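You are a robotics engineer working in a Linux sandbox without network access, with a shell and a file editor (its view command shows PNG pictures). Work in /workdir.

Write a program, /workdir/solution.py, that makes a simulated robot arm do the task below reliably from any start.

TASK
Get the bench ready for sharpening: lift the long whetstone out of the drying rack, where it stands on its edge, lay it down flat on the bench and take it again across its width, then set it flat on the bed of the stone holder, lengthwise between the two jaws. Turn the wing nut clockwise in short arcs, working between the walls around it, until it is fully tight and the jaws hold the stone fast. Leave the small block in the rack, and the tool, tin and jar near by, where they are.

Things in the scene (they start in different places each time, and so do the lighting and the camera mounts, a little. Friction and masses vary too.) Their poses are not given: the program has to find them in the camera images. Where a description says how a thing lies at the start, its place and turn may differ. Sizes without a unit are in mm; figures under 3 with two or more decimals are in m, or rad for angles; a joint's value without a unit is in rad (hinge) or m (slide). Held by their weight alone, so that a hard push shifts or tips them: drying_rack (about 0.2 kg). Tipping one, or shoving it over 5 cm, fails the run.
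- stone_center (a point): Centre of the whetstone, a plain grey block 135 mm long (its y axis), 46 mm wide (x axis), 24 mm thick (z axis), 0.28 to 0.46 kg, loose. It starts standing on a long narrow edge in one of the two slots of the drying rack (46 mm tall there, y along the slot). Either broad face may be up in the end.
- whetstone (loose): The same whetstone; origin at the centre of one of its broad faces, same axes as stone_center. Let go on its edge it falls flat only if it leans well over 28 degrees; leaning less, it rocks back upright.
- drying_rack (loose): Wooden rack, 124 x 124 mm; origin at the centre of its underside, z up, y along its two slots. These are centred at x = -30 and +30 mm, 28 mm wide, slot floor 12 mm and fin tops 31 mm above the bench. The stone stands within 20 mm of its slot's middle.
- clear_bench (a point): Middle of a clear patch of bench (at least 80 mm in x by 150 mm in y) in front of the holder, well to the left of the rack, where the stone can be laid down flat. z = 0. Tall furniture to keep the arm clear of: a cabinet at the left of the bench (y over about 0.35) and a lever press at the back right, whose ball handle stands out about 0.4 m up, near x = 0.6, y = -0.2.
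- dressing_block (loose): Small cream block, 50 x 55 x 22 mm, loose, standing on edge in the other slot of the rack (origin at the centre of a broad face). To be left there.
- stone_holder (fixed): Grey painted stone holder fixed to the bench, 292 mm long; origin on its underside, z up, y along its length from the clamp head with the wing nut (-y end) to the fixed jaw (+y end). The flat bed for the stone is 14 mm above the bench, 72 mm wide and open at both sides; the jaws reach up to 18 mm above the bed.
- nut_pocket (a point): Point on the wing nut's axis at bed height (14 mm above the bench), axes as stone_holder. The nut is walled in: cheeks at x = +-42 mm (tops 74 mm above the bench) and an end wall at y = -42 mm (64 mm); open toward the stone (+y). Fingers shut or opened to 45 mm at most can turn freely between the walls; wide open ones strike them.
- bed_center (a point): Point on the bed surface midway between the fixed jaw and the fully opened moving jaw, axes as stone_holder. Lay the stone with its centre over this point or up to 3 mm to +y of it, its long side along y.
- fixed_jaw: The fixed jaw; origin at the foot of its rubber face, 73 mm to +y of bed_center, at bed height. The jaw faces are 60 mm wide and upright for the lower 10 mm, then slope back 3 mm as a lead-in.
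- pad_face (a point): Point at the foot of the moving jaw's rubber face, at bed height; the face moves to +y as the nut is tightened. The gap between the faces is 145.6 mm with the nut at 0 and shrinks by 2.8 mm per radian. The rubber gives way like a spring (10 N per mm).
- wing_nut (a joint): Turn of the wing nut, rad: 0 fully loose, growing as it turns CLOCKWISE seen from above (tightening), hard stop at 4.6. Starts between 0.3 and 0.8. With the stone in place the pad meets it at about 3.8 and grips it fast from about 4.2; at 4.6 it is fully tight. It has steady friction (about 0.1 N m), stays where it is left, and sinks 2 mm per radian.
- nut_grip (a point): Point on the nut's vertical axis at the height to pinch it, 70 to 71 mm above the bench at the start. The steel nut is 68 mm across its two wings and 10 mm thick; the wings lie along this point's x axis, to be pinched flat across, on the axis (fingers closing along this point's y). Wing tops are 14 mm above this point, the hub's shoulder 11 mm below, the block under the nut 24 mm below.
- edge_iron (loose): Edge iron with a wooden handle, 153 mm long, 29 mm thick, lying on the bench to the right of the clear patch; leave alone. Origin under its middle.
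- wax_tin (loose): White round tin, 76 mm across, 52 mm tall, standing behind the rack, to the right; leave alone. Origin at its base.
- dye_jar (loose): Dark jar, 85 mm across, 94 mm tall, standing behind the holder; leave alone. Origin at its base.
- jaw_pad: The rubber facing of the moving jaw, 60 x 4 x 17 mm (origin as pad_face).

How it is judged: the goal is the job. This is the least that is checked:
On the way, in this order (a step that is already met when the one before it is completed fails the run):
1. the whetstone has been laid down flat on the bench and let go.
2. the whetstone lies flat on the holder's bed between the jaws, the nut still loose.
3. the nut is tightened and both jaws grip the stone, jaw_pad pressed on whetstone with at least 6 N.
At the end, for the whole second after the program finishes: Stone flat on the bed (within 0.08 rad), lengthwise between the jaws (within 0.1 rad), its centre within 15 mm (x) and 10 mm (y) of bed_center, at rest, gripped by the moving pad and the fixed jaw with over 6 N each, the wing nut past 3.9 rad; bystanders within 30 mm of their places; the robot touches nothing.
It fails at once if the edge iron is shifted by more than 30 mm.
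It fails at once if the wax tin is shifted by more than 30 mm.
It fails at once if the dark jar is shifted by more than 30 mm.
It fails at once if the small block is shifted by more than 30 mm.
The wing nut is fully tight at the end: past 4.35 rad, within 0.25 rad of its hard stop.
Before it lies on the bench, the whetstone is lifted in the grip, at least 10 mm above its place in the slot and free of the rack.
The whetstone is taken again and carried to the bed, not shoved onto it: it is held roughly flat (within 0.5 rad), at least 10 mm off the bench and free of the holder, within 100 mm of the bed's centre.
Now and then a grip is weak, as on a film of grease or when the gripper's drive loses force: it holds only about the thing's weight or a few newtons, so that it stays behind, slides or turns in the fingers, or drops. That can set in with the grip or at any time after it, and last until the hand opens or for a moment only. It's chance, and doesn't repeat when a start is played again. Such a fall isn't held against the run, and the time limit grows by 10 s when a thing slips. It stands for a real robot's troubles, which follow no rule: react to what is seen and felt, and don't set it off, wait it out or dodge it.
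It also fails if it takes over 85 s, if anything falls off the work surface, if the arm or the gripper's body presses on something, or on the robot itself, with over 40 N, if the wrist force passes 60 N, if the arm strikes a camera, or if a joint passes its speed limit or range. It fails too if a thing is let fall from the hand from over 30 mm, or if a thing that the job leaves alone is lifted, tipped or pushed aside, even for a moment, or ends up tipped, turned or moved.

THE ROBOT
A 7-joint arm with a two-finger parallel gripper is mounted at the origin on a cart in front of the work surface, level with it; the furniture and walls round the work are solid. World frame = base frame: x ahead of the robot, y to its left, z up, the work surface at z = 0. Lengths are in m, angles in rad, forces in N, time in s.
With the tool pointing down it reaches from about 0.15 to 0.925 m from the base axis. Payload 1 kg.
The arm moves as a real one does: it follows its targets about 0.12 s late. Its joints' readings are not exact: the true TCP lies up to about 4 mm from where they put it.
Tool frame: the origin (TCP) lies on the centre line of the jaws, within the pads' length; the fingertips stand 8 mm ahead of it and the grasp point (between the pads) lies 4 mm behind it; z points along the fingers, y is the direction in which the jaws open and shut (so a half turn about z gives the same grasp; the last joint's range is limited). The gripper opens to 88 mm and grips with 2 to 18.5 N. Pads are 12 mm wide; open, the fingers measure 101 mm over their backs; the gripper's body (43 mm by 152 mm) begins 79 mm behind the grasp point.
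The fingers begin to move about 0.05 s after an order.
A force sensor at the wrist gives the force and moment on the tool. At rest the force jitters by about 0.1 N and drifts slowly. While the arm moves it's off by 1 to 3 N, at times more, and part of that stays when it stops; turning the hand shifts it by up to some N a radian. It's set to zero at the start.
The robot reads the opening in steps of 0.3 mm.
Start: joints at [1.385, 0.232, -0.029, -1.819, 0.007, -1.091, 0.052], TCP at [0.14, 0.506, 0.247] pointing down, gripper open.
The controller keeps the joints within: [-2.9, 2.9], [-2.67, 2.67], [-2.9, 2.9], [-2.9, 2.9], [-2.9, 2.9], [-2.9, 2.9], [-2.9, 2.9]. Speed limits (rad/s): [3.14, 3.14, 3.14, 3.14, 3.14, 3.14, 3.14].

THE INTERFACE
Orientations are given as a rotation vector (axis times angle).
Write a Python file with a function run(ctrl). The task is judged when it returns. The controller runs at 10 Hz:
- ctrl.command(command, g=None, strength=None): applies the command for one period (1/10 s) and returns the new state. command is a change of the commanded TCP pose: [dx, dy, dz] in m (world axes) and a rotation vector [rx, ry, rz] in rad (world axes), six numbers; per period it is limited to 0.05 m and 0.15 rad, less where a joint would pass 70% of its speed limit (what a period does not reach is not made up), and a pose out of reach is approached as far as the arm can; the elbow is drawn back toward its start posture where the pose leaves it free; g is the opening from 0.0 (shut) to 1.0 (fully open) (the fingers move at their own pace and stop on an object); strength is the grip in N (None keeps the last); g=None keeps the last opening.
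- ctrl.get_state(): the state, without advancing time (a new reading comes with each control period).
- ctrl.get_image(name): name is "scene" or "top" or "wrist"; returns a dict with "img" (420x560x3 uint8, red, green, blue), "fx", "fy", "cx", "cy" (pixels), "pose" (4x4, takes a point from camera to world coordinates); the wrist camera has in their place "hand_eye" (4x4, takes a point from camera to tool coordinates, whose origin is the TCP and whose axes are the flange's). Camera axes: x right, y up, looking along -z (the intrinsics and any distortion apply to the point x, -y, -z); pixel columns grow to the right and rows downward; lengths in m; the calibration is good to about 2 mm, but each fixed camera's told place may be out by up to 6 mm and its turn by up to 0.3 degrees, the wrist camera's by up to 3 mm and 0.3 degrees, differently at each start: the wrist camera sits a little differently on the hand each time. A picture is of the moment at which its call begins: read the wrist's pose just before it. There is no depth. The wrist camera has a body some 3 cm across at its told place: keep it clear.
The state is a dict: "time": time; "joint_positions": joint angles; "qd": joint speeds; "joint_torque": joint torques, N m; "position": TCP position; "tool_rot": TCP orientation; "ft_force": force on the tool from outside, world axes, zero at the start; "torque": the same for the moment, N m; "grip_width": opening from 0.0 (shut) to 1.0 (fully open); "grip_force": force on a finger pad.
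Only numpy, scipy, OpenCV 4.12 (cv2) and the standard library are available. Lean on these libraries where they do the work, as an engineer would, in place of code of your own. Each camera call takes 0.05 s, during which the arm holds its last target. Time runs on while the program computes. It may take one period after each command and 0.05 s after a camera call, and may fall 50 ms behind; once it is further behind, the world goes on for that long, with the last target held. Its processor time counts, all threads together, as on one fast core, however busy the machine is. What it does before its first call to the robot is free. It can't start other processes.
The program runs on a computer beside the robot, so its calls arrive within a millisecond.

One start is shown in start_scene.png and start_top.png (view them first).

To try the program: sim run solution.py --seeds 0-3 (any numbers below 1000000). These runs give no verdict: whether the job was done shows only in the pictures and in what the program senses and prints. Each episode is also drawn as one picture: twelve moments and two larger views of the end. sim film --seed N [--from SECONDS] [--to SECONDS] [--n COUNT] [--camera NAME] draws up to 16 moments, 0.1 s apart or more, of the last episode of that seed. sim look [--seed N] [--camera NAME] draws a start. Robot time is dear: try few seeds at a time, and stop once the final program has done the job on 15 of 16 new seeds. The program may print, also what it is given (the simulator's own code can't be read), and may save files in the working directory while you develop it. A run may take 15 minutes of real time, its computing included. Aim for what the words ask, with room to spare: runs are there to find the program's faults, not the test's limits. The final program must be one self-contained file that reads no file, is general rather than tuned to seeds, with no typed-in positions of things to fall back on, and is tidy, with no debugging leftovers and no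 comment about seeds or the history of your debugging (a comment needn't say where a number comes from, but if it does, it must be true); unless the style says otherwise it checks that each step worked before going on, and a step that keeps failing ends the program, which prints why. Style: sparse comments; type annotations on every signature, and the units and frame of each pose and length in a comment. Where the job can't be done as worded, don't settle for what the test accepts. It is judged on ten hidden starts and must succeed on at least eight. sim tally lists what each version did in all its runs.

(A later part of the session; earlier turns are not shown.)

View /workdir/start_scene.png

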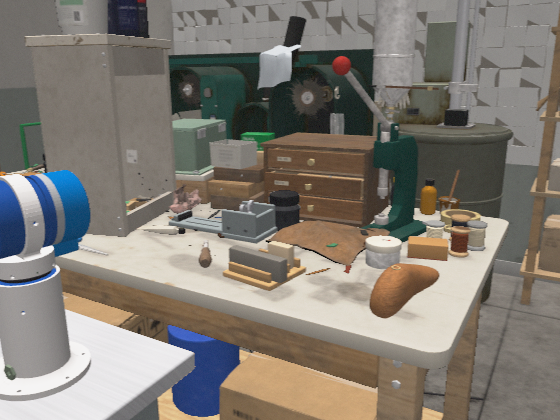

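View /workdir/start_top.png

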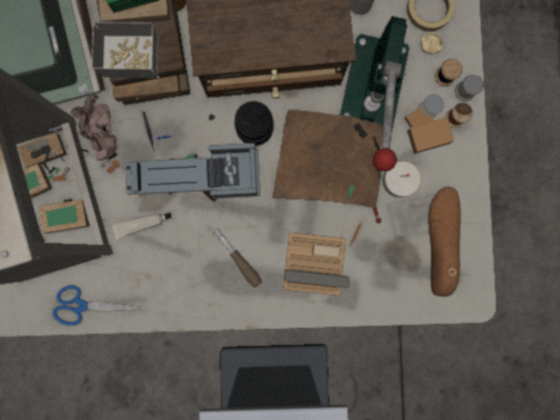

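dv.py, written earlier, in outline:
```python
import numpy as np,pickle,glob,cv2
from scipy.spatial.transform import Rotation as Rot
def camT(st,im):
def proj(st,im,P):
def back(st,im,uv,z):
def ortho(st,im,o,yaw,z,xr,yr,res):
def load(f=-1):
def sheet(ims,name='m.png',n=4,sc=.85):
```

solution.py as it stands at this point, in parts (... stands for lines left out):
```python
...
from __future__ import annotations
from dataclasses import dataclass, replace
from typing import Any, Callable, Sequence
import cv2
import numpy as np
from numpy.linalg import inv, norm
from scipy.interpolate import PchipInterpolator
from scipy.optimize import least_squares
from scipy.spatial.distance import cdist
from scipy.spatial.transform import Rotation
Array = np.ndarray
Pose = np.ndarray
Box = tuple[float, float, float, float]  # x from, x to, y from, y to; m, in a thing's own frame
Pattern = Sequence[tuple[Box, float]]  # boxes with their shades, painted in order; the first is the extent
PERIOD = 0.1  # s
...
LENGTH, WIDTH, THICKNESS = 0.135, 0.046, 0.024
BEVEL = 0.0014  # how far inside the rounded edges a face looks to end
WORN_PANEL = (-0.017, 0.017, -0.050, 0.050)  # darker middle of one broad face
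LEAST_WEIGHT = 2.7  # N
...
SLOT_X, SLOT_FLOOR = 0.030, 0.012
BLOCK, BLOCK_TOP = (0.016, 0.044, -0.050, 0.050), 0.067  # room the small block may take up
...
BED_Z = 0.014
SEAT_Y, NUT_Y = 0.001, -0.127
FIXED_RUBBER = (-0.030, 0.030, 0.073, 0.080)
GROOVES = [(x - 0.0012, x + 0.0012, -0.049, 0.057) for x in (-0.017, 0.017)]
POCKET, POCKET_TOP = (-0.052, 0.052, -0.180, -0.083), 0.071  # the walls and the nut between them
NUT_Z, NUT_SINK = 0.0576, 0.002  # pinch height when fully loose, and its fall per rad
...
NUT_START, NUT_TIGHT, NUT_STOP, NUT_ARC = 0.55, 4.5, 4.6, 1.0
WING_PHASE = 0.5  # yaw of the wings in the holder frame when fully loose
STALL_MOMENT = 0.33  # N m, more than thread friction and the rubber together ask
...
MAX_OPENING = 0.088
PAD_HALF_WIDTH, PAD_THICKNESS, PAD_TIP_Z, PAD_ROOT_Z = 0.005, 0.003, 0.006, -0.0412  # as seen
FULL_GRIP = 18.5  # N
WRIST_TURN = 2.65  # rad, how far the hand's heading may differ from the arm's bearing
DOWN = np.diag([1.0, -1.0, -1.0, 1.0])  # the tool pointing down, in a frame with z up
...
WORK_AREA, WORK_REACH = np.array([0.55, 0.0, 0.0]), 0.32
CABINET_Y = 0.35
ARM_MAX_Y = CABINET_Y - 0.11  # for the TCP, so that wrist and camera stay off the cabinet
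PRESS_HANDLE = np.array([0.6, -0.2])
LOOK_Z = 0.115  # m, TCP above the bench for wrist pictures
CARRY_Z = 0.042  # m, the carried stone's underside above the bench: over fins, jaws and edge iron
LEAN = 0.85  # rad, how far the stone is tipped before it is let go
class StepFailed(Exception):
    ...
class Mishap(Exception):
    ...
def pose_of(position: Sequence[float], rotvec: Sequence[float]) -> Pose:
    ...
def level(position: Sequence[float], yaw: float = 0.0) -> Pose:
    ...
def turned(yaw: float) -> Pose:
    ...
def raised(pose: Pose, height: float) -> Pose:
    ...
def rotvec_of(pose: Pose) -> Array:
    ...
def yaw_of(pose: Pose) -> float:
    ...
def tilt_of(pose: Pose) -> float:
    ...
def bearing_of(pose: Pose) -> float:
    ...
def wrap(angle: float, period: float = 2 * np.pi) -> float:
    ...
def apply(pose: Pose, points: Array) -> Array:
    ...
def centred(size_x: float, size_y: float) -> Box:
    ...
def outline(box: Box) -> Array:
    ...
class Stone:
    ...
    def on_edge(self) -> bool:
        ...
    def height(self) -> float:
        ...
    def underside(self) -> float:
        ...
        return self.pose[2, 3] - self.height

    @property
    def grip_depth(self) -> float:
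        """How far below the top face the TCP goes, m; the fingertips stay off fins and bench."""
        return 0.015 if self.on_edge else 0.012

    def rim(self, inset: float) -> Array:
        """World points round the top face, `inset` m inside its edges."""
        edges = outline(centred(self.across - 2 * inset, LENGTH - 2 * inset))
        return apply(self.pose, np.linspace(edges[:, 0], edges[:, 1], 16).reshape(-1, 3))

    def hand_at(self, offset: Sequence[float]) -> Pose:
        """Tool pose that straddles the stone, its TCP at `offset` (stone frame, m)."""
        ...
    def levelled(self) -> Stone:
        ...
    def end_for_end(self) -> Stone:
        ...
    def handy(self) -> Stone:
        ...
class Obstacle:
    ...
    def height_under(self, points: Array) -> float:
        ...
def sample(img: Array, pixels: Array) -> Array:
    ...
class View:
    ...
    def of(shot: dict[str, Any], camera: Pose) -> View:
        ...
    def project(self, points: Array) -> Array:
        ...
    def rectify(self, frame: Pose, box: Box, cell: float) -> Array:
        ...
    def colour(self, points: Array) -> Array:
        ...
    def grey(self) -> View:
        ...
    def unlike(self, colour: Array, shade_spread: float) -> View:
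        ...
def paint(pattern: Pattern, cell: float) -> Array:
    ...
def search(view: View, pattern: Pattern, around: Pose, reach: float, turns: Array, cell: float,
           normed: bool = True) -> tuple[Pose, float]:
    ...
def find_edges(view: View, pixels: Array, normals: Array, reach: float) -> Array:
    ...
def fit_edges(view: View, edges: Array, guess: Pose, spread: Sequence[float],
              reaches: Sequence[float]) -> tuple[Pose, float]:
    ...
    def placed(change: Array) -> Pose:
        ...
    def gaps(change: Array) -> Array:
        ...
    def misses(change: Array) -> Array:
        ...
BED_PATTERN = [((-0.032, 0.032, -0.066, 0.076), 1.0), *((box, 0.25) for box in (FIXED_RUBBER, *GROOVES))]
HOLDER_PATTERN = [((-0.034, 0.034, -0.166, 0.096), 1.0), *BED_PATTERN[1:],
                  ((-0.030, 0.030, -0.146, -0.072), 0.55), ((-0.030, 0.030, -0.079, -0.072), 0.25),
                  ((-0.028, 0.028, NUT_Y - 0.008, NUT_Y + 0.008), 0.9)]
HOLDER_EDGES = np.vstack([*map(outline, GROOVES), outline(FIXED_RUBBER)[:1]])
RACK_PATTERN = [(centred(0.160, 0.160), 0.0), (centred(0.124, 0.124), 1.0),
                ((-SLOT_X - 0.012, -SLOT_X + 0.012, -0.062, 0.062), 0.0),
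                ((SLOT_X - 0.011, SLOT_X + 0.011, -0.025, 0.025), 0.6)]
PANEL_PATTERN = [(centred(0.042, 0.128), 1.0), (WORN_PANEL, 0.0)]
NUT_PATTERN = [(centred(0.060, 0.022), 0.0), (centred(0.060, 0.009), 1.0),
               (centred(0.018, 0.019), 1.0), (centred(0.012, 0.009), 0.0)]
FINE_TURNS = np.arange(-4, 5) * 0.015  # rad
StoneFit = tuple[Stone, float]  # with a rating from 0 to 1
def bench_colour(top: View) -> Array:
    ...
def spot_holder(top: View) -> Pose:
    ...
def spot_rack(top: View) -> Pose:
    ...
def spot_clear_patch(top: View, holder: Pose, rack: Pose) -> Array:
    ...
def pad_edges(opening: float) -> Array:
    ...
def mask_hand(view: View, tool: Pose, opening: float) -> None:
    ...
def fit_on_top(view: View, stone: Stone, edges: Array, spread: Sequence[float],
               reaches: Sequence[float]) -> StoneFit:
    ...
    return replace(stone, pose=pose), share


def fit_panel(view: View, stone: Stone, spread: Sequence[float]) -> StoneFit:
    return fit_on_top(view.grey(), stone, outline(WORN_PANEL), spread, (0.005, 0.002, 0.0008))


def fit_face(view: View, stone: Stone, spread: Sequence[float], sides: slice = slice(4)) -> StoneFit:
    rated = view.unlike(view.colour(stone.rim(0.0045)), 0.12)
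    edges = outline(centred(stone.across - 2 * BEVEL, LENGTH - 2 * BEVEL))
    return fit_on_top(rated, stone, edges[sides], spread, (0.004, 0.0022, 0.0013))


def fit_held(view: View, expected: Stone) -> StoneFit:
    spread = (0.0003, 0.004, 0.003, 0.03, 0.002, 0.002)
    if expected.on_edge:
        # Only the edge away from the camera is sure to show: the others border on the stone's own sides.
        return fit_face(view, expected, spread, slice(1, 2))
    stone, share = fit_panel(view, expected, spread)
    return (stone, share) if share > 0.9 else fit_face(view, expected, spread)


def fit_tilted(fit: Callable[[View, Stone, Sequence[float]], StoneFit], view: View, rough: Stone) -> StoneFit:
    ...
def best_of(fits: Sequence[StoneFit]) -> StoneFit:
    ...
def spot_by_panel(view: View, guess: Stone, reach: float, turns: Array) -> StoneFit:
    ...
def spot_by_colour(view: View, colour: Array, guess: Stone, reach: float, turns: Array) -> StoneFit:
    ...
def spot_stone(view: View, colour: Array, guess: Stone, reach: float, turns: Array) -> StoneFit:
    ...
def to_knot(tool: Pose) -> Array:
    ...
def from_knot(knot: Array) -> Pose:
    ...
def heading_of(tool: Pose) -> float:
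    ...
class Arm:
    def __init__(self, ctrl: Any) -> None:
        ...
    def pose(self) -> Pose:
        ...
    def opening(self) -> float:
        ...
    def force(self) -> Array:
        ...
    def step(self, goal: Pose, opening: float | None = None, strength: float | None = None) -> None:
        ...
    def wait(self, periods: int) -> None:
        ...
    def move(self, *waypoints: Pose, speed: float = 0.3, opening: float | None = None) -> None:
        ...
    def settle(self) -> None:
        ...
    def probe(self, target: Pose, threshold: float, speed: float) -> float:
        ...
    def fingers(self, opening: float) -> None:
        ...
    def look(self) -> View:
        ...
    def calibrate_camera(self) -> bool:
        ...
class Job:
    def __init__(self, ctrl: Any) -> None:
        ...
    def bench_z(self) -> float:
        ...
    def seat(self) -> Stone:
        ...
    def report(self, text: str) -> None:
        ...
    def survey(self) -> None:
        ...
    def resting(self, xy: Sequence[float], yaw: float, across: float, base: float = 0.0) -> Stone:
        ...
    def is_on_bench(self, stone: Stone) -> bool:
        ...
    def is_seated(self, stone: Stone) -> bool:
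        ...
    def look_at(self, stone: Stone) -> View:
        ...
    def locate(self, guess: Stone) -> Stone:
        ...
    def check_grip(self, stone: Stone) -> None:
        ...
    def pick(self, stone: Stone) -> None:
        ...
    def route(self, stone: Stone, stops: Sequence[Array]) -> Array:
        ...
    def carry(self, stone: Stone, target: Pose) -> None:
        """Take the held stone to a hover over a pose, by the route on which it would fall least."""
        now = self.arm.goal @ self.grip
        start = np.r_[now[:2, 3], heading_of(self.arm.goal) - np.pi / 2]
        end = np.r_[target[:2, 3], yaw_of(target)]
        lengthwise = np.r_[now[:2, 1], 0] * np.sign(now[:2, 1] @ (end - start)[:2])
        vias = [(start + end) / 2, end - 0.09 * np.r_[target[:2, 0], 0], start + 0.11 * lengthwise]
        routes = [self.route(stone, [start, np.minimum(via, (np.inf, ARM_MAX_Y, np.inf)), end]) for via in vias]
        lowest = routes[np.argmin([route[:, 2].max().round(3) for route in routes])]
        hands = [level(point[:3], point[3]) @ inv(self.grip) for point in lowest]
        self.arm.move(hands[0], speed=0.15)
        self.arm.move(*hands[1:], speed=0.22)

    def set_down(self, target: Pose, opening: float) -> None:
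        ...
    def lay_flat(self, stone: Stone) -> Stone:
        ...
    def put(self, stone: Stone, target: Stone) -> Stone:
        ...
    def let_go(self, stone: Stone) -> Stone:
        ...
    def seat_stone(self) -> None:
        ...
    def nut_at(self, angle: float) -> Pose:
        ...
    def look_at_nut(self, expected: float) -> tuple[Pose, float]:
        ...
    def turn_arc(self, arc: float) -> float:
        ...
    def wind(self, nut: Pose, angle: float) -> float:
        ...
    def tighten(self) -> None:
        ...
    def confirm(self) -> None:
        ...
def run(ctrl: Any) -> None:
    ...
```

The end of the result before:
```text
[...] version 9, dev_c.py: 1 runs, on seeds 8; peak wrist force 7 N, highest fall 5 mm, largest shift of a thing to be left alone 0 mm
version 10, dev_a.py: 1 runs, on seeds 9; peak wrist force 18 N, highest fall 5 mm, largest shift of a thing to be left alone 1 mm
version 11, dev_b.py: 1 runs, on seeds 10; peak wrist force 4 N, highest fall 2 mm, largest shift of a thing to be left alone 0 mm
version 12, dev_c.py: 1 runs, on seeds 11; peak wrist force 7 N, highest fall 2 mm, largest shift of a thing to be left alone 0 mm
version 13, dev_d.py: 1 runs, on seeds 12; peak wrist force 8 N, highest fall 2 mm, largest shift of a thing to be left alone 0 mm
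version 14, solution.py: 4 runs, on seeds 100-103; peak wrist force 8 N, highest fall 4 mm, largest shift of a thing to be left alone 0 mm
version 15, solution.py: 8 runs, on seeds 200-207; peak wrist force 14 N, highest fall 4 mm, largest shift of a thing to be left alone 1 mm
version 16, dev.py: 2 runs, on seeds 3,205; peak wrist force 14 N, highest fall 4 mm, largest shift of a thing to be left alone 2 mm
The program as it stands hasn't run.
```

```bash
cd /workdir && cat -n solution.py | sed -n 800,960p
```

```bash
cd /workdir && python3 -c "
from dv import *
l,i=load(0); l2,i2=load(1)
print(len(i),len(i2))
sheet(i[4:8]+i2[4:8],n=4,sc=.85)
"
```

```text
   800	        arm.move(arm.goal @ level((0, 0, -0.035)), speed=0.1)
   801	        return stone
   802	
   803	    def seat_stone(self) -> None:
   804	        """Rack to bench to bed, each time going by how the stone is seen to lie."""
   805	        slot = self.rack @ level((-SLOT_X, 0, 0))
   806	        stone = self.resting(slot[:2, 3], yaw_of(slot), THICKNESS, SLOT_FLOOR)
   807	        has_lain_flat = False
   808	        for _ in range(7):
   809	            stone = self.locate(stone.handy())
   810	            if self.is_on_bench(stone):
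   811	                self.report("the stone lies flat on the bench")
   812	                has_lain_flat = True
   813	                stone = self.resting(stone.pose[:2, 3], yaw_of(stone.pose), WIDTH)
   814	            elif has_lain_flat and self.is_seated(stone):
   815	                self.report("the stone lies between the jaws")
   816	                return
   817	            try:
   818	                self.pick(stone)
   819	                if stone.on_edge:
   820	                    stone = self.lay_flat(stone)
   821	                elif has_lain_flat:
   822	                    stone = self.put(stone, self.seat)
   823	                else:
   824	                    stone = self.put(stone, self.resting(self.patch, 0.0, WIDTH))
   825	            except Mishap as mishap:
   826	                self.report(f"{mishap}; trying again")
   827	                stone = self.let_go(stone)
   828	        raise StepFailed("the stone could not be seated in the holder")
   829	
   830	    # ------------------------------------------------------------ the nut
   831	
   832	    def nut_at(self, angle: float) -> Pose:
   833	        return self.holder @ level((0, NUT_Y, NUT_Z - NUT_SINK * angle), WING_PHASE - angle)
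   834	
   835	    def look_at_nut(self, expected: float) -> tuple[Pose, float]:
   836	        """Pose and turn of the nut, taking the turn nearest to the one expected."""
   837	        nut = self.nut_at(expected)
   838	        over_nut = level((*nut[:2, 3], self.bench_z + LOOK_Z), heading_of(self.arm.goal)) @ DOWN
   839	        # Step back to bring the camera over the nut, but only so far (m) toward the things behind
   840	        # the holder (world +x) and toward the press handle (world -y).
   841	        room = np.array([0.025, max(0.02, nut[1, 3] - PRESS_HANDLE[1] - 0.11)])
   842	        farthest = min(0.075, *(room / np.maximum(over_nut[:2, 0] * (-1, 1), 1e-3)))
   843	        for back in (farthest, farthest / 2):
   844	            self.arm.move(over_nut, over_nut @ level((-back, 0, 0)), opening=0.04)
   845	            self.arm.settle()
   846	            view = self.arm.look().grey()
   847	            wings, _ = search(view, NUT_PATTERN, raised(nut, 0.007), 0.006, np.arange(-19, 20) * 0.08, 0.001)
   848	            wings, score = search(view, NUT_PATTERN, wings, 0.002, FINE_TURNS, 0.0004)
   849	            if score > 0.35:
   850	                angle = expected - yaw_of(inv(nut) @ wings)
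   851	                return level((*wings[:2, 3], self.nut_at(angle)[2, 3]), yaw_of(wings)), angle
   852	        raise StepFailed("the wing nut cannot be made out")
   853	
   854	    def turn_arc(self, arc: float) -> float:
   855	        """Pinch the nut, turn it clockwise by `arc` or until it stalls, and let go; how far it went."""
   856	        arm = self.arm
   857	        rest_force, rest_moment = arm.force, arm.state["torque"][2]
   858	        arm.fingers(0.0)
   859	        pinched, start = arm.opening, heading_of(arm.pose)
   860	        count = int(np.ceil(arc / 0.08))
   861	        for _ in range(count):
   862	            knot = to_knot(arm.goal)
   863	            knot[:2] += np.clip(0.00005 * (arm.force - rest_force)[:2], -0.0005, 0.0005)  # yield to the axis
   864	            knot[2] -= NUT_SINK * arc / count
   865	            knot[3] -= arc / count
   866	            arm.step(from_knot(knot))
   867	            if arm.state["torque"][2] - rest_moment > STALL_MOMENT or arm.opening > pinched + 0.002:
   868	                knot[3] = heading_of(arm.pose) + 0.05
   869	                arm.step(from_knot(knot))
   870	                break
   871	        arm.wait(2)
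   872	        arm.fingers(0.022)
   873	        return start - heading_of(arm.pose)
   874	
   875	    def wind(self, nut: Pose, angle: float) -> float:
   876	        """Turn the nut arc by arc until it stalls or the wrist runs out; the turn it should now have."""
   877	        arm = self.arm
   878	        # Of the two pinches half a turn apart, the one with more room to turn clockwise.
   879	        twist = WRIST_TURN - (WRIST_TURN - yaw_of(nut) + bearing_of(nut)) % np.pi
   880	        pinch = level(nut[:3, 3] + (0, 0, 0.002), bearing_of(nut) + twist) @ DOWN
   881	        arm.move(raised(pinch, 0.045), raised(pinch, 0.027), opening=0.03)
   882	        arm.settle()
   883	        left = min(twist + WRIST_TURN, NUT_STOP + 0.25 - angle)
   884	        if arm.probe(pinch, 4.0, 0.035) < 0.004:
   885	            count = int(np.ceil(left / NUT_ARC))
   886	            for _ in range(count):
   887	                went = self.turn_arc(left / count)
   888	                angle += went
   889	                if went < left / count - 0.04:
   890	                    break
   891	        arm.move(raised(arm.goal, 0.025), speed=0.15)
   892	        return min(angle, NUT_STOP)
   893	
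   894	    def tighten(self) -> None:
   895	        angle = NUT_START
   896	        for _ in range(7):
   897	            nut, angle = self.look_at_nut(angle)
   898	            self.report(f"the nut is at {angle:.2f} rad")
   899	            if angle > NUT_TIGHT:
   900	                return
   901	            angle = self.wind(nut, angle)
   902	        raise StepFailed("the wing nut could not be turned fully tight")
   903	
   904	    def confirm(self) -> None:
   905	        stone = self.locate(self.seat.end_for_end())  # the nearer heading after the last arc
   906	        if not self.is_seated(stone):
   907	            raise StepFailed("the stone has shifted in the jaws")
   908	        x, y, _ = (inv(self.holder) @ stone.pose)[:3, 3] * 1000
   909	        self.report(f"done: the stone is clamped at x = {x:.1f} mm, y = {y:.1f} mm from the bed's centre")
   910	
   911	
   912	def run(ctrl: Any) -> None:
   913	    try:
   914	        job = Job(ctrl)
   915	        job.survey()
   916	        job.seat_stone()
   917	        job.tighten()
   918	        job.confirm()
   919	    except (StepFailed, Mishap) as failure:
   920	        print(f"gave up: {failure}")
```

```text
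18 15
```

View /workdir/m.png

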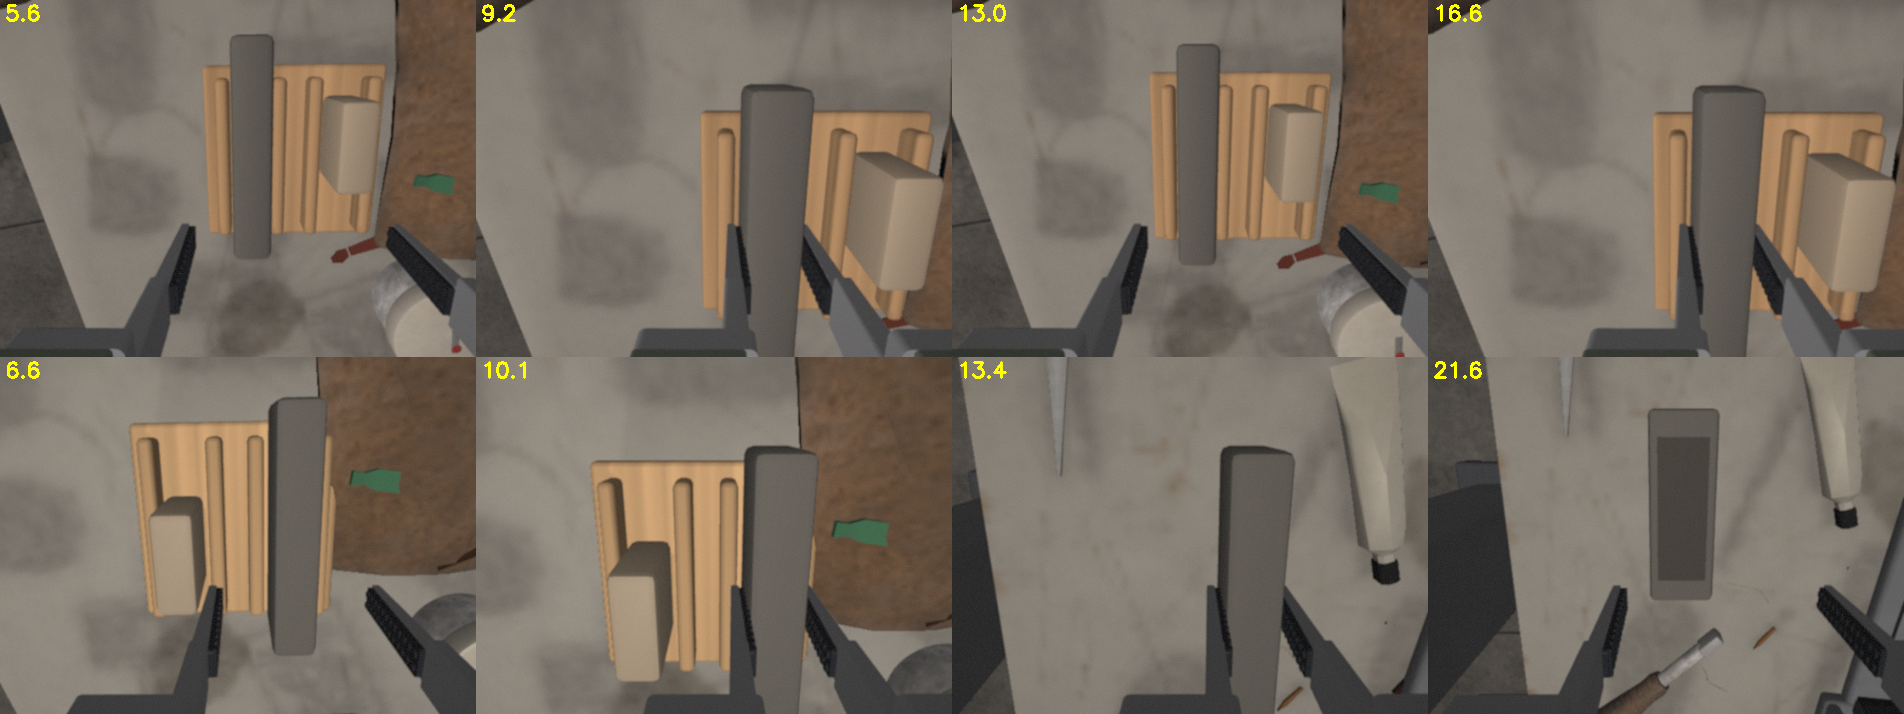

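```bash
cd /workdir && cat > t9.py <<'EOF'
from dv import load
import solution as S, numpy as np, cv2
from solution import *
np.set_printoptions(precision=2,suppress=True)
for f in (0,1):
    l,ims=load(f)
    class C:
        k=2
        def get_state(s): return ims[s.k][1]
        def get_image(s,n): return ims[s.k][2]
    c=C(); a=Arm(c); a.calibrate_camera()
    for k,(n,st,im) in enumerate(ims):
        if st['grip_force']>10 and abs(st['grip_width']*88-24)<3:
            c.k=k; v=a.look()
            s0=Stone(np.eye(4),THICKNESS); grip=inv(s0.hand_at((0,0,-0.015)))
            out=[]
            for dz,dp in ((0,0),(0.004,0),(0.008,0),(-0.004,0),(0.014,0),(0,0.1),(0,-0.1),(0,0.2),(0,-.3)):
                e=Stone(a.pose@grip@pose_of((0,0,dz),(dp,0,0)),THICKNESS)
                red=replace(v,img=np.ascontiguousarray(v.img[...,0]))
                edges=outline(centred(THICKNESS-2*0.0006,LENGTH-0.01))[1:2]
                s,sh=fit_on_top(red,e,edges,(0.0003,0.004,0.003,0.03,0.002,0.002),(0.004,0.0022,0.0013))
                d=inv(e.pose)@s.pose
                out.append('%5.1f %.2f %.2f'%(d[2,3]*1e3,tilt_of(d),sh))
            print(f,k,' | '.join(out))
EOF
python3 t9.py
```

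```text
0 5  -1.7 0.01 1.00 |  -5.3 0.01 1.00 |  -8.8 0.01 1.00 |   1.8 0.01 1.00 |  -0.0 0.00 0.00 |  -1.8 0.09 1.00 |  -1.7 0.08 1.00 |  -1.9 0.18 1.00 |   4.4 0.05 0.43
0 7  -2.1 0.01 1.00 |  -5.6 0.01 1.00 |  -9.1 0.01 1.00 |   1.4 0.01 1.00 |   0.0 0.00 0.00 |  -2.1 0.10 1.00 |  -2.0 0.08 1.00 |  -2.2 0.18 1.00 |   4.1 0.05 0.43
0 9  -2.2 0.01 1.00 |  -5.7 0.01 1.00 |  -9.2 0.01 1.00 |   1.3 0.00 1.00 |   0.0 0.00 0.00 |  -2.2 0.09 1.00 |  -2.1 0.08 1.00 |  -2.4 0.18 1.00 |   4.1 0.05 0.43
0 11  -2.0 0.00 1.00 |  -5.5 0.01 1.00 |  -9.0 0.01 1.00 |   1.6 0.00 1.00 |  -0.0 0.00 0.00 |  -2.0 0.09 1.00 |  -1.8 0.08 1.00 |  -2.1 0.18 1.00 |   4.3 0.05 0.43
0 13 -12.6 0.00 1.00 |  -3.1 0.01 0.77 |  -6.5 0.01 0.77 |  -9.2 0.00 1.00 |   0.0 0.00 0.00 |  -6.1 0.06 0.67 | -12.4 0.09 1.00 |  -6.3 0.01 0.77 |  -3.3 0.03 0.64
0 15  -2.1 0.00 1.00 |  -5.7 0.00 1.00 |  -9.2 0.00 1.00 |   1.4 0.00 1.00 |   0.0 0.00 0.00 |  -2.2 0.09 1.00 |  -2.1 0.09 1.00 |  -2.3 0.18 1.00 |   4.3 0.05 0.43
0 17  -2.1 0.00 1.00 |  -5.5 0.00 1.00 |  -9.0 0.00 1.00 |   1.5 0.00 1.00 |   0.0 0.00 0.00 |  -2.1 0.09 1.00 |  -1.9 0.08 1.00 |  -2.1 0.18 1.00 |   4.1 0.05 0.39
1 5  -1.5 0.00 1.00 |  -5.0 0.00 1.00 |  -8.5 0.00 1.00 |   2.1 0.00 1.00 |   0.0 0.00 0.00 |  -1.6 0.09 1.00 |  -1.3 0.09 1.00 |  -1.7 0.18 1.00 |   4.4 0.05 0.36
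1 6  -1.4 0.00 1.00 |  -4.9 0.00 1.00 |  -8.5 0.00 1.00 |   2.2 0.00 1.00 |   0.0 0.00 0.00 |  -1.4 0.09 1.00 |  -1.2 0.09 1.00 |  -1.5 0.18 1.00 |   5.1 0.05 0.41
```

```bash
cd /workdir && python3 -c "
from dv import *
l,i=load(0)
sheet([i[11],i[13],i[15]],n=3,sc=1)
t=i[13][1]['time']; dump(l,t-1.6,t+.2)
"; sed -i 's/2\*0.0006/0.0/' t9.py; python3 t9.py
```

View /workdir/m.png

```text
34.76 [ 493.6 -130.7   50.1] 1.382 [-0.5  0.1  0.4] [0.005 0.002 0.001] w45.9 f0.0 q7 -1.60
34.86 [ 493.6 -130.8   46.8] 1.382 [ 0.3 -0.2  0.2] [-0.025 -0.002  0.016] w45.9 f0.0 q7 -1.60
34.96 [ 493.4 -130.8   43.8] 1.381 [ 0.1 -0.3 -0.1] [-0.013  0.003  0.008] w45.9 f0.0 q7 -1.60
35.06 [ 493.4 -130.8   43. ] 1.381 [ 0.3 -0.2  0.2] [-0.003 -0.003 -0.005] w45.9 f0.0 q7 -1.60
35.16 [ 493.5 -130.9   43. ] 1.381 [ 0.3 -0.2  0.2] [-0.002  0.009  0.011] w41.9 f0.0 q7 -1.60
35.26 [ 493.6 -130.8   42.9] 1.381 [ 0.1 -0.1  0.1] [-0.015  0.005 -0.004] w30.9 f0.0 q7 -1.60
35.36 [ 493.6 -130.8   42.9] 1.381 [ 0.1 -0.2  0.2] [-0.003  0.     0.012] w29.3 f0.0 q7 -1.60
35.46 [ 493.6 -130.8   42.9] 1.381 [ 0.2 -0.1  0.1] [-0.009 -0.005  0.009] w28.9 f0.0 q7 -1.60
35.56 [ 493.6 -130.8   42.9] 1.382 [-0.2 -0.1  0.3] [-0.011 -0.023 -0.005] w24.9 f0.4 q7 -1.60
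35.66 [ 493.7 -130.8   42.9] 1.381 [0.4 0.  0.4] [ 0.012 -0.004  0.024] w23.9 f18.5 q7 -1.60
35.76 [ 493.8 -130.8   42.9] 1.382 [0.1 0.1 0.6] [ 0.01  -0.007  0.006] w23.9 f18.5 q7 -1.60
35.86 [ 493.8 -130.8   42.9] 1.382 [ 0.8 -0.3 -0.2] [-0.049 -0.139  0.013] w23.9 f18.5 q7 -1.60
35.96 [ 492.8 -130.6   43.1] 1.382 [ 0.2  0.  -1.5] [-0.014 -0.063 -0.005] w23.9 f18.5 q7 -1.60
36.06 [ 491.9 -130.3   45.7] 1.381 [ 0.6 -0.1 -1.9] [-0.031 -0.155  0.009] w23.9 f18.5 q7 -1.60
36.16 [ 492.  -130.2   50.8] 1.382 [-0.   0.5 -1.4] [0.    0.048 0.01 ] w23.9 f18.5 q7 -1.60
36.26 [ 492.4 -130.5   55.2] 1.382 [-0.6 -0.2 -2. ] [0.009 0.061 0.012] w23.6 f18.5 q7 -1.60
36.36 [ 492.9 -130.6   57. ] 1.382 [ 0.1 -0.3 -3.3] [-0.015 -0.015 -0.001] w23.6 f18.5 q7 -1.60
36.51 [ 493.1 -130.6   57.5] 1.382 [ 0.  -0.2 -3.2] [-0.002 -0.009  0.012] w23.6 f18.5 q7 -1.60
0 5  -3.7 0.00 1.00 |  -7.2 0.01 1.00 | -10.7 0.01 1.00 |  -0.1 0.00 1.00 |  -0.0 0.00 0.00 |  -3.7 0.09 1.00 |  -3.5 0.08 1.00 |  -3.7 0.18 1.00 |  -3.0 0.25 1.00
0 7  -4.0 0.01 1.00 |  -7.5 0.01 1.00 | -11.0 0.01 1.00 |  -0.5 0.01 1.00 |   0.0 0.00 0.00 |  -4.0 0.10 1.00 |  -3.8 0.08 1.00 |  -4.1 0.18 1.00 |  -3.2 0.25 1.00
0 9  -4.1 0.01 1.00 |  -7.6 0.01 1.00 | -11.1 0.01 1.00 |  -0.6 0.01 1.00 |   0.0 0.00 0.00 |  -4.1 0.09 1.00 |  -4.0 0.08 1.00 |  -4.1 0.18 1.00 |  -3.4 0.25 1.00
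0 11  -3.9 0.00 1.00 |  -7.4 0.00 1.00 | -10.9 0.00 1.00 |  -0.3 0.00 1.00 |  -5.3 0.01 0.54 |  -3.9 0.09 1.00 |  -3.8 0.08 1.00 |  -3.9 0.18 1.00 |  -3.1 0.25 1.00
0 13  -1.5 0.01 0.70 |  -5.1 0.01 0.70 |  -8.6 0.01 0.78 | -11.3 0.00 1.00 |   0.0 0.00 0.00 |  -7.9 0.07 0.77 | -14.5 0.09 1.00 |  -7.9 0.01 0.80 |  -5.5 0.03 0.70
0 15  -4.1 0.00 1.00 |  -7.6 0.00 1.00 | -11.1 0.00 1.00 |  -0.6 0.00 1.00 |   0.0 0.00 0.00 |  -4.1 0.09 1.00 |  -4.0 0.09 1.00 |  -4.1 0.18 1.00 |   2.4 0.05 0.42
0 17  -3.9 0.00 1.00 |  -7.5 0.00 1.00 | -11.0 0.00 1.00 |  -0.4 0.00 1.00 |   0.0 0.00 0.00 |  -3.9 0.09 1.00 |  -3.8 0.08 1.00 |  -4.0 0.18 1.00 |  -3.2 0.25 1.00
1 5  -3.3 0.00 1.00 |  -6.9 0.00 1.00 | -10.4 0.00 1.00 |   0.3 0.00 1.00 |   0.0 0.00 0.00 |  -3.3 0.09 1.00 |  -3.2 0.09 1.00 |  -3.4 0.18 1.00 |   2.9 0.04 0.30
1 6  -3.1 0.00 1.00 |  -6.7 0.00 1.00 | -10.3 0.00 1.00 |   0.4 0.00 1.00 |   0.0 0.00 0.00 |  -3.2 0.09 1.00 |  -3.0 0.09 1.00 |  -3.2 0.18 1.00 |   3.6 0.05 0.39
```

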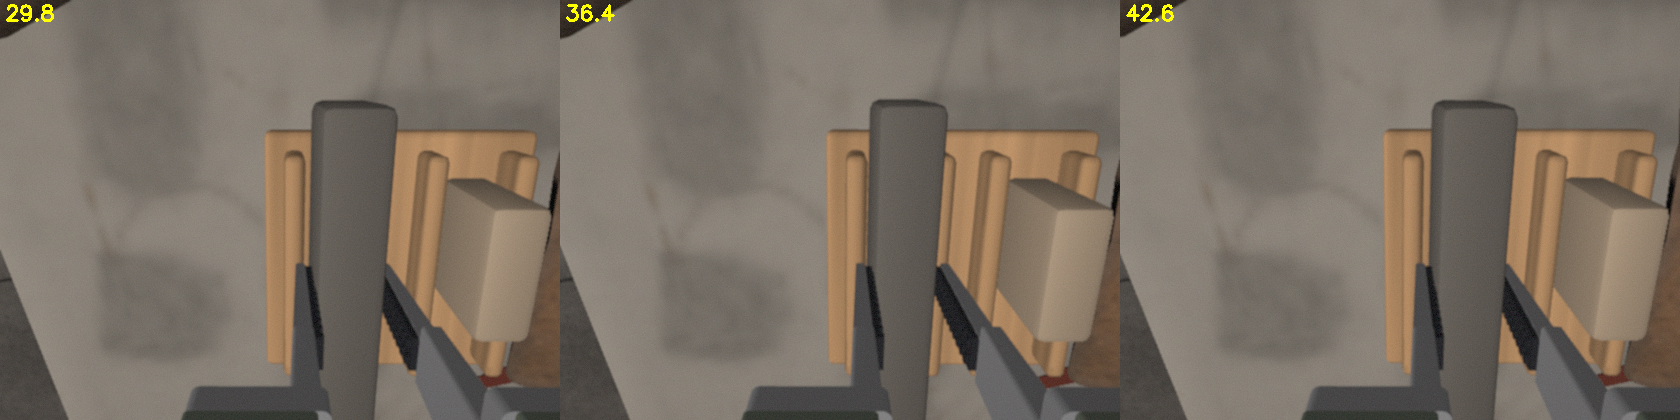

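```bash
cd /workdir && python3 - <<'EOF'
s=open('solution.py').read()
s=s.replace('''def fit_face(view: View, stone: Stone, spread: Sequence[float], sides: slice = slice(4)) -> StoneFit:
    rated = view.unlike(view.colour(stone.rim(0.0045)), 0.12)
    edges = outline(centred(stone.across - 2 * BEVEL, LENGTH - 2 * BEVEL))
    return fit_on_top(rated, stone, edges[sides], spread, (0.004, 0.0022, 0.0013))
''','''def fit_face(view: View, stone: Stone, spread: Sequence[float]) -> StoneFit:
    rated = view.unlike(view.colour(stone.rim(0.0045)), 0.12)
    return fit_on_top(rated, stone, stone.face_edges, spread, (0.004, 0.0022, 0.0013))
''')
s=s.replace('''        # Only the edge away from the camera is sure to show: the others border on the stone's own sides.
        return fit_face(view, expected, spread, slice(1, 2))
''','''        # Only the edge away from the camera is a silhouette; wood and bench are lighter in red.
        red = replace(view, img=cv2.extractChannel(view.img, 0))
        return fit_on_top(red, expected, expected.face_edges[1:2], spread, (0.006, 0.003, 0.0013))
''')
s=s.replace('''    def rim(self, inset: float) -> Array:
''','''    @property
    def face_edges(self) -> Array:
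        """Outline of the top face as it looks; stone frame, m."""
        return outline(centred(self.across - 2 * BEVEL, LENGTH - 2 * BEVEL))

    def rim(self, inset: float) -> Array:
''')
s=s.replace('''        routes = [self.route(stone, [start, np.minimum(via, (np.inf, ARM_MAX_Y, np.inf)), end]) for via in vias]
''','''        routes = [self.route(stone, [start, via, end]) for via in np.minimum(vias, (np.inf, ARM_MAX_Y, np.inf))]
''')
s=s.replace('''        vias = [(start + end) / 2, end - 0.09 * np.r_[target[:2, 0], 0], start + 0.11 * lengthwise]
        routes = [self.route(stone, [start, via, end]) for via in np.minimum(vias, (np.inf, ARM_MAX_Y, np.inf))]
''','''        vias = np.array([(start + end) / 2, end - 0.09 * np.r_[target[:2, 0], 0], start + 0.11 * lengthwise])
        vias[:, 1] = np.minimum(vias[:, 1], ARM_MAX_Y)
        routes = [self.route(stone, [start, via, end]) for via in vias]
''')
open('solution.py','w').write(s)
t=open('t9.py').read()
a=t.index("                red=replace"); b=t.index("                d=inv")
t=t[:a]+"                s,sh=fit_held(v,e)\n"+t[b:]
open('t9.py','w').write(t)
EOF
python3 t9.py; awk 'length>110{print FILENAME": "FNR}' solution.py
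```

```text
0 5   0.8 0.00 1.00 |  -2.7 0.00 1.00 |  -6.3 0.00 1.00 |   4.3 0.00 1.00 | -11.5 0.00 1.00 |   0.7 0.09 1.00 |   0.8 0.09 1.00 |   0.5 0.18 1.00 |   1.1 0.25 1.00
0 7   0.4 0.01 1.00 |  -3.1 0.01 1.00 |  -6.6 0.01 1.00 |   3.9 0.01 1.00 | -11.8 0.01 1.00 |   0.3 0.10 1.00 |   0.5 0.08 1.00 |   0.2 0.18 1.00 |   0.8 0.25 1.00
0 9   0.3 0.00 1.00 |  -3.2 0.01 1.00 |  -6.7 0.01 1.00 |   3.8 0.00 1.00 | -11.9 0.01 1.00 |   0.2 0.09 1.00 |   0.4 0.08 1.00 |   0.0 0.18 1.00 |   0.8 0.25 1.00
0 11   0.6 0.00 1.00 |  -2.9 0.00 1.00 |  -6.4 0.00 1.00 |   4.1 0.00 1.00 | -11.7 0.00 1.00 |   0.4 0.09 1.00 |   0.7 0.09 1.00 |   0.3 0.18 1.00 |   1.0 0.25 1.00
0 13  -9.9 0.00 1.00 | -13.4 0.00 1.00 | -16.8 0.00 1.00 |  -6.5 0.00 1.00 |  -9.5 0.01 0.70 |  -9.9 0.09 1.00 |  -9.7 0.09 1.00 |  -9.7 0.17 1.00 |  -8.7 0.26 1.00
0 15   0.4 0.00 1.00 |  -3.2 0.00 1.00 |  -6.7 0.00 1.00 |   3.9 0.00 1.00 | -11.9 0.00 1.00 |   0.3 0.09 1.00 |   0.5 0.09 1.00 |   0.1 0.18 1.00 |   0.8 0.26 1.00
0 17   0.5 0.00 1.00 |  -3.0 0.00 1.00 |  -6.5 0.00 1.00 |   4.0 0.00 1.00 | -11.7 0.00 1.00 |   0.4 0.09 1.00 |   0.6 0.09 1.00 |   0.2 0.18 1.00 |   0.9 0.26 1.00
1 5   0.9 0.00 1.00 |  -2.6 0.00 1.00 |  -6.2 0.00 1.00 |   4.5 0.00 1.00 | -11.6 0.00 1.00 |   0.8 0.09 1.00 |   1.0 0.09 1.00 |   0.6 0.18 1.00 |   6.5 0.06 0.39
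1 6   1.1 0.00 1.00 |  -2.5 0.00 1.00 |  -6.1 0.00 1.00 |   4.6 0.00 1.00 | -11.4 0.00 1.00 |   0.9 0.09 1.00 |   1.1 0.09 1.00 |   0.8 0.18 1.00 |   7.0 0.06 0.39
```

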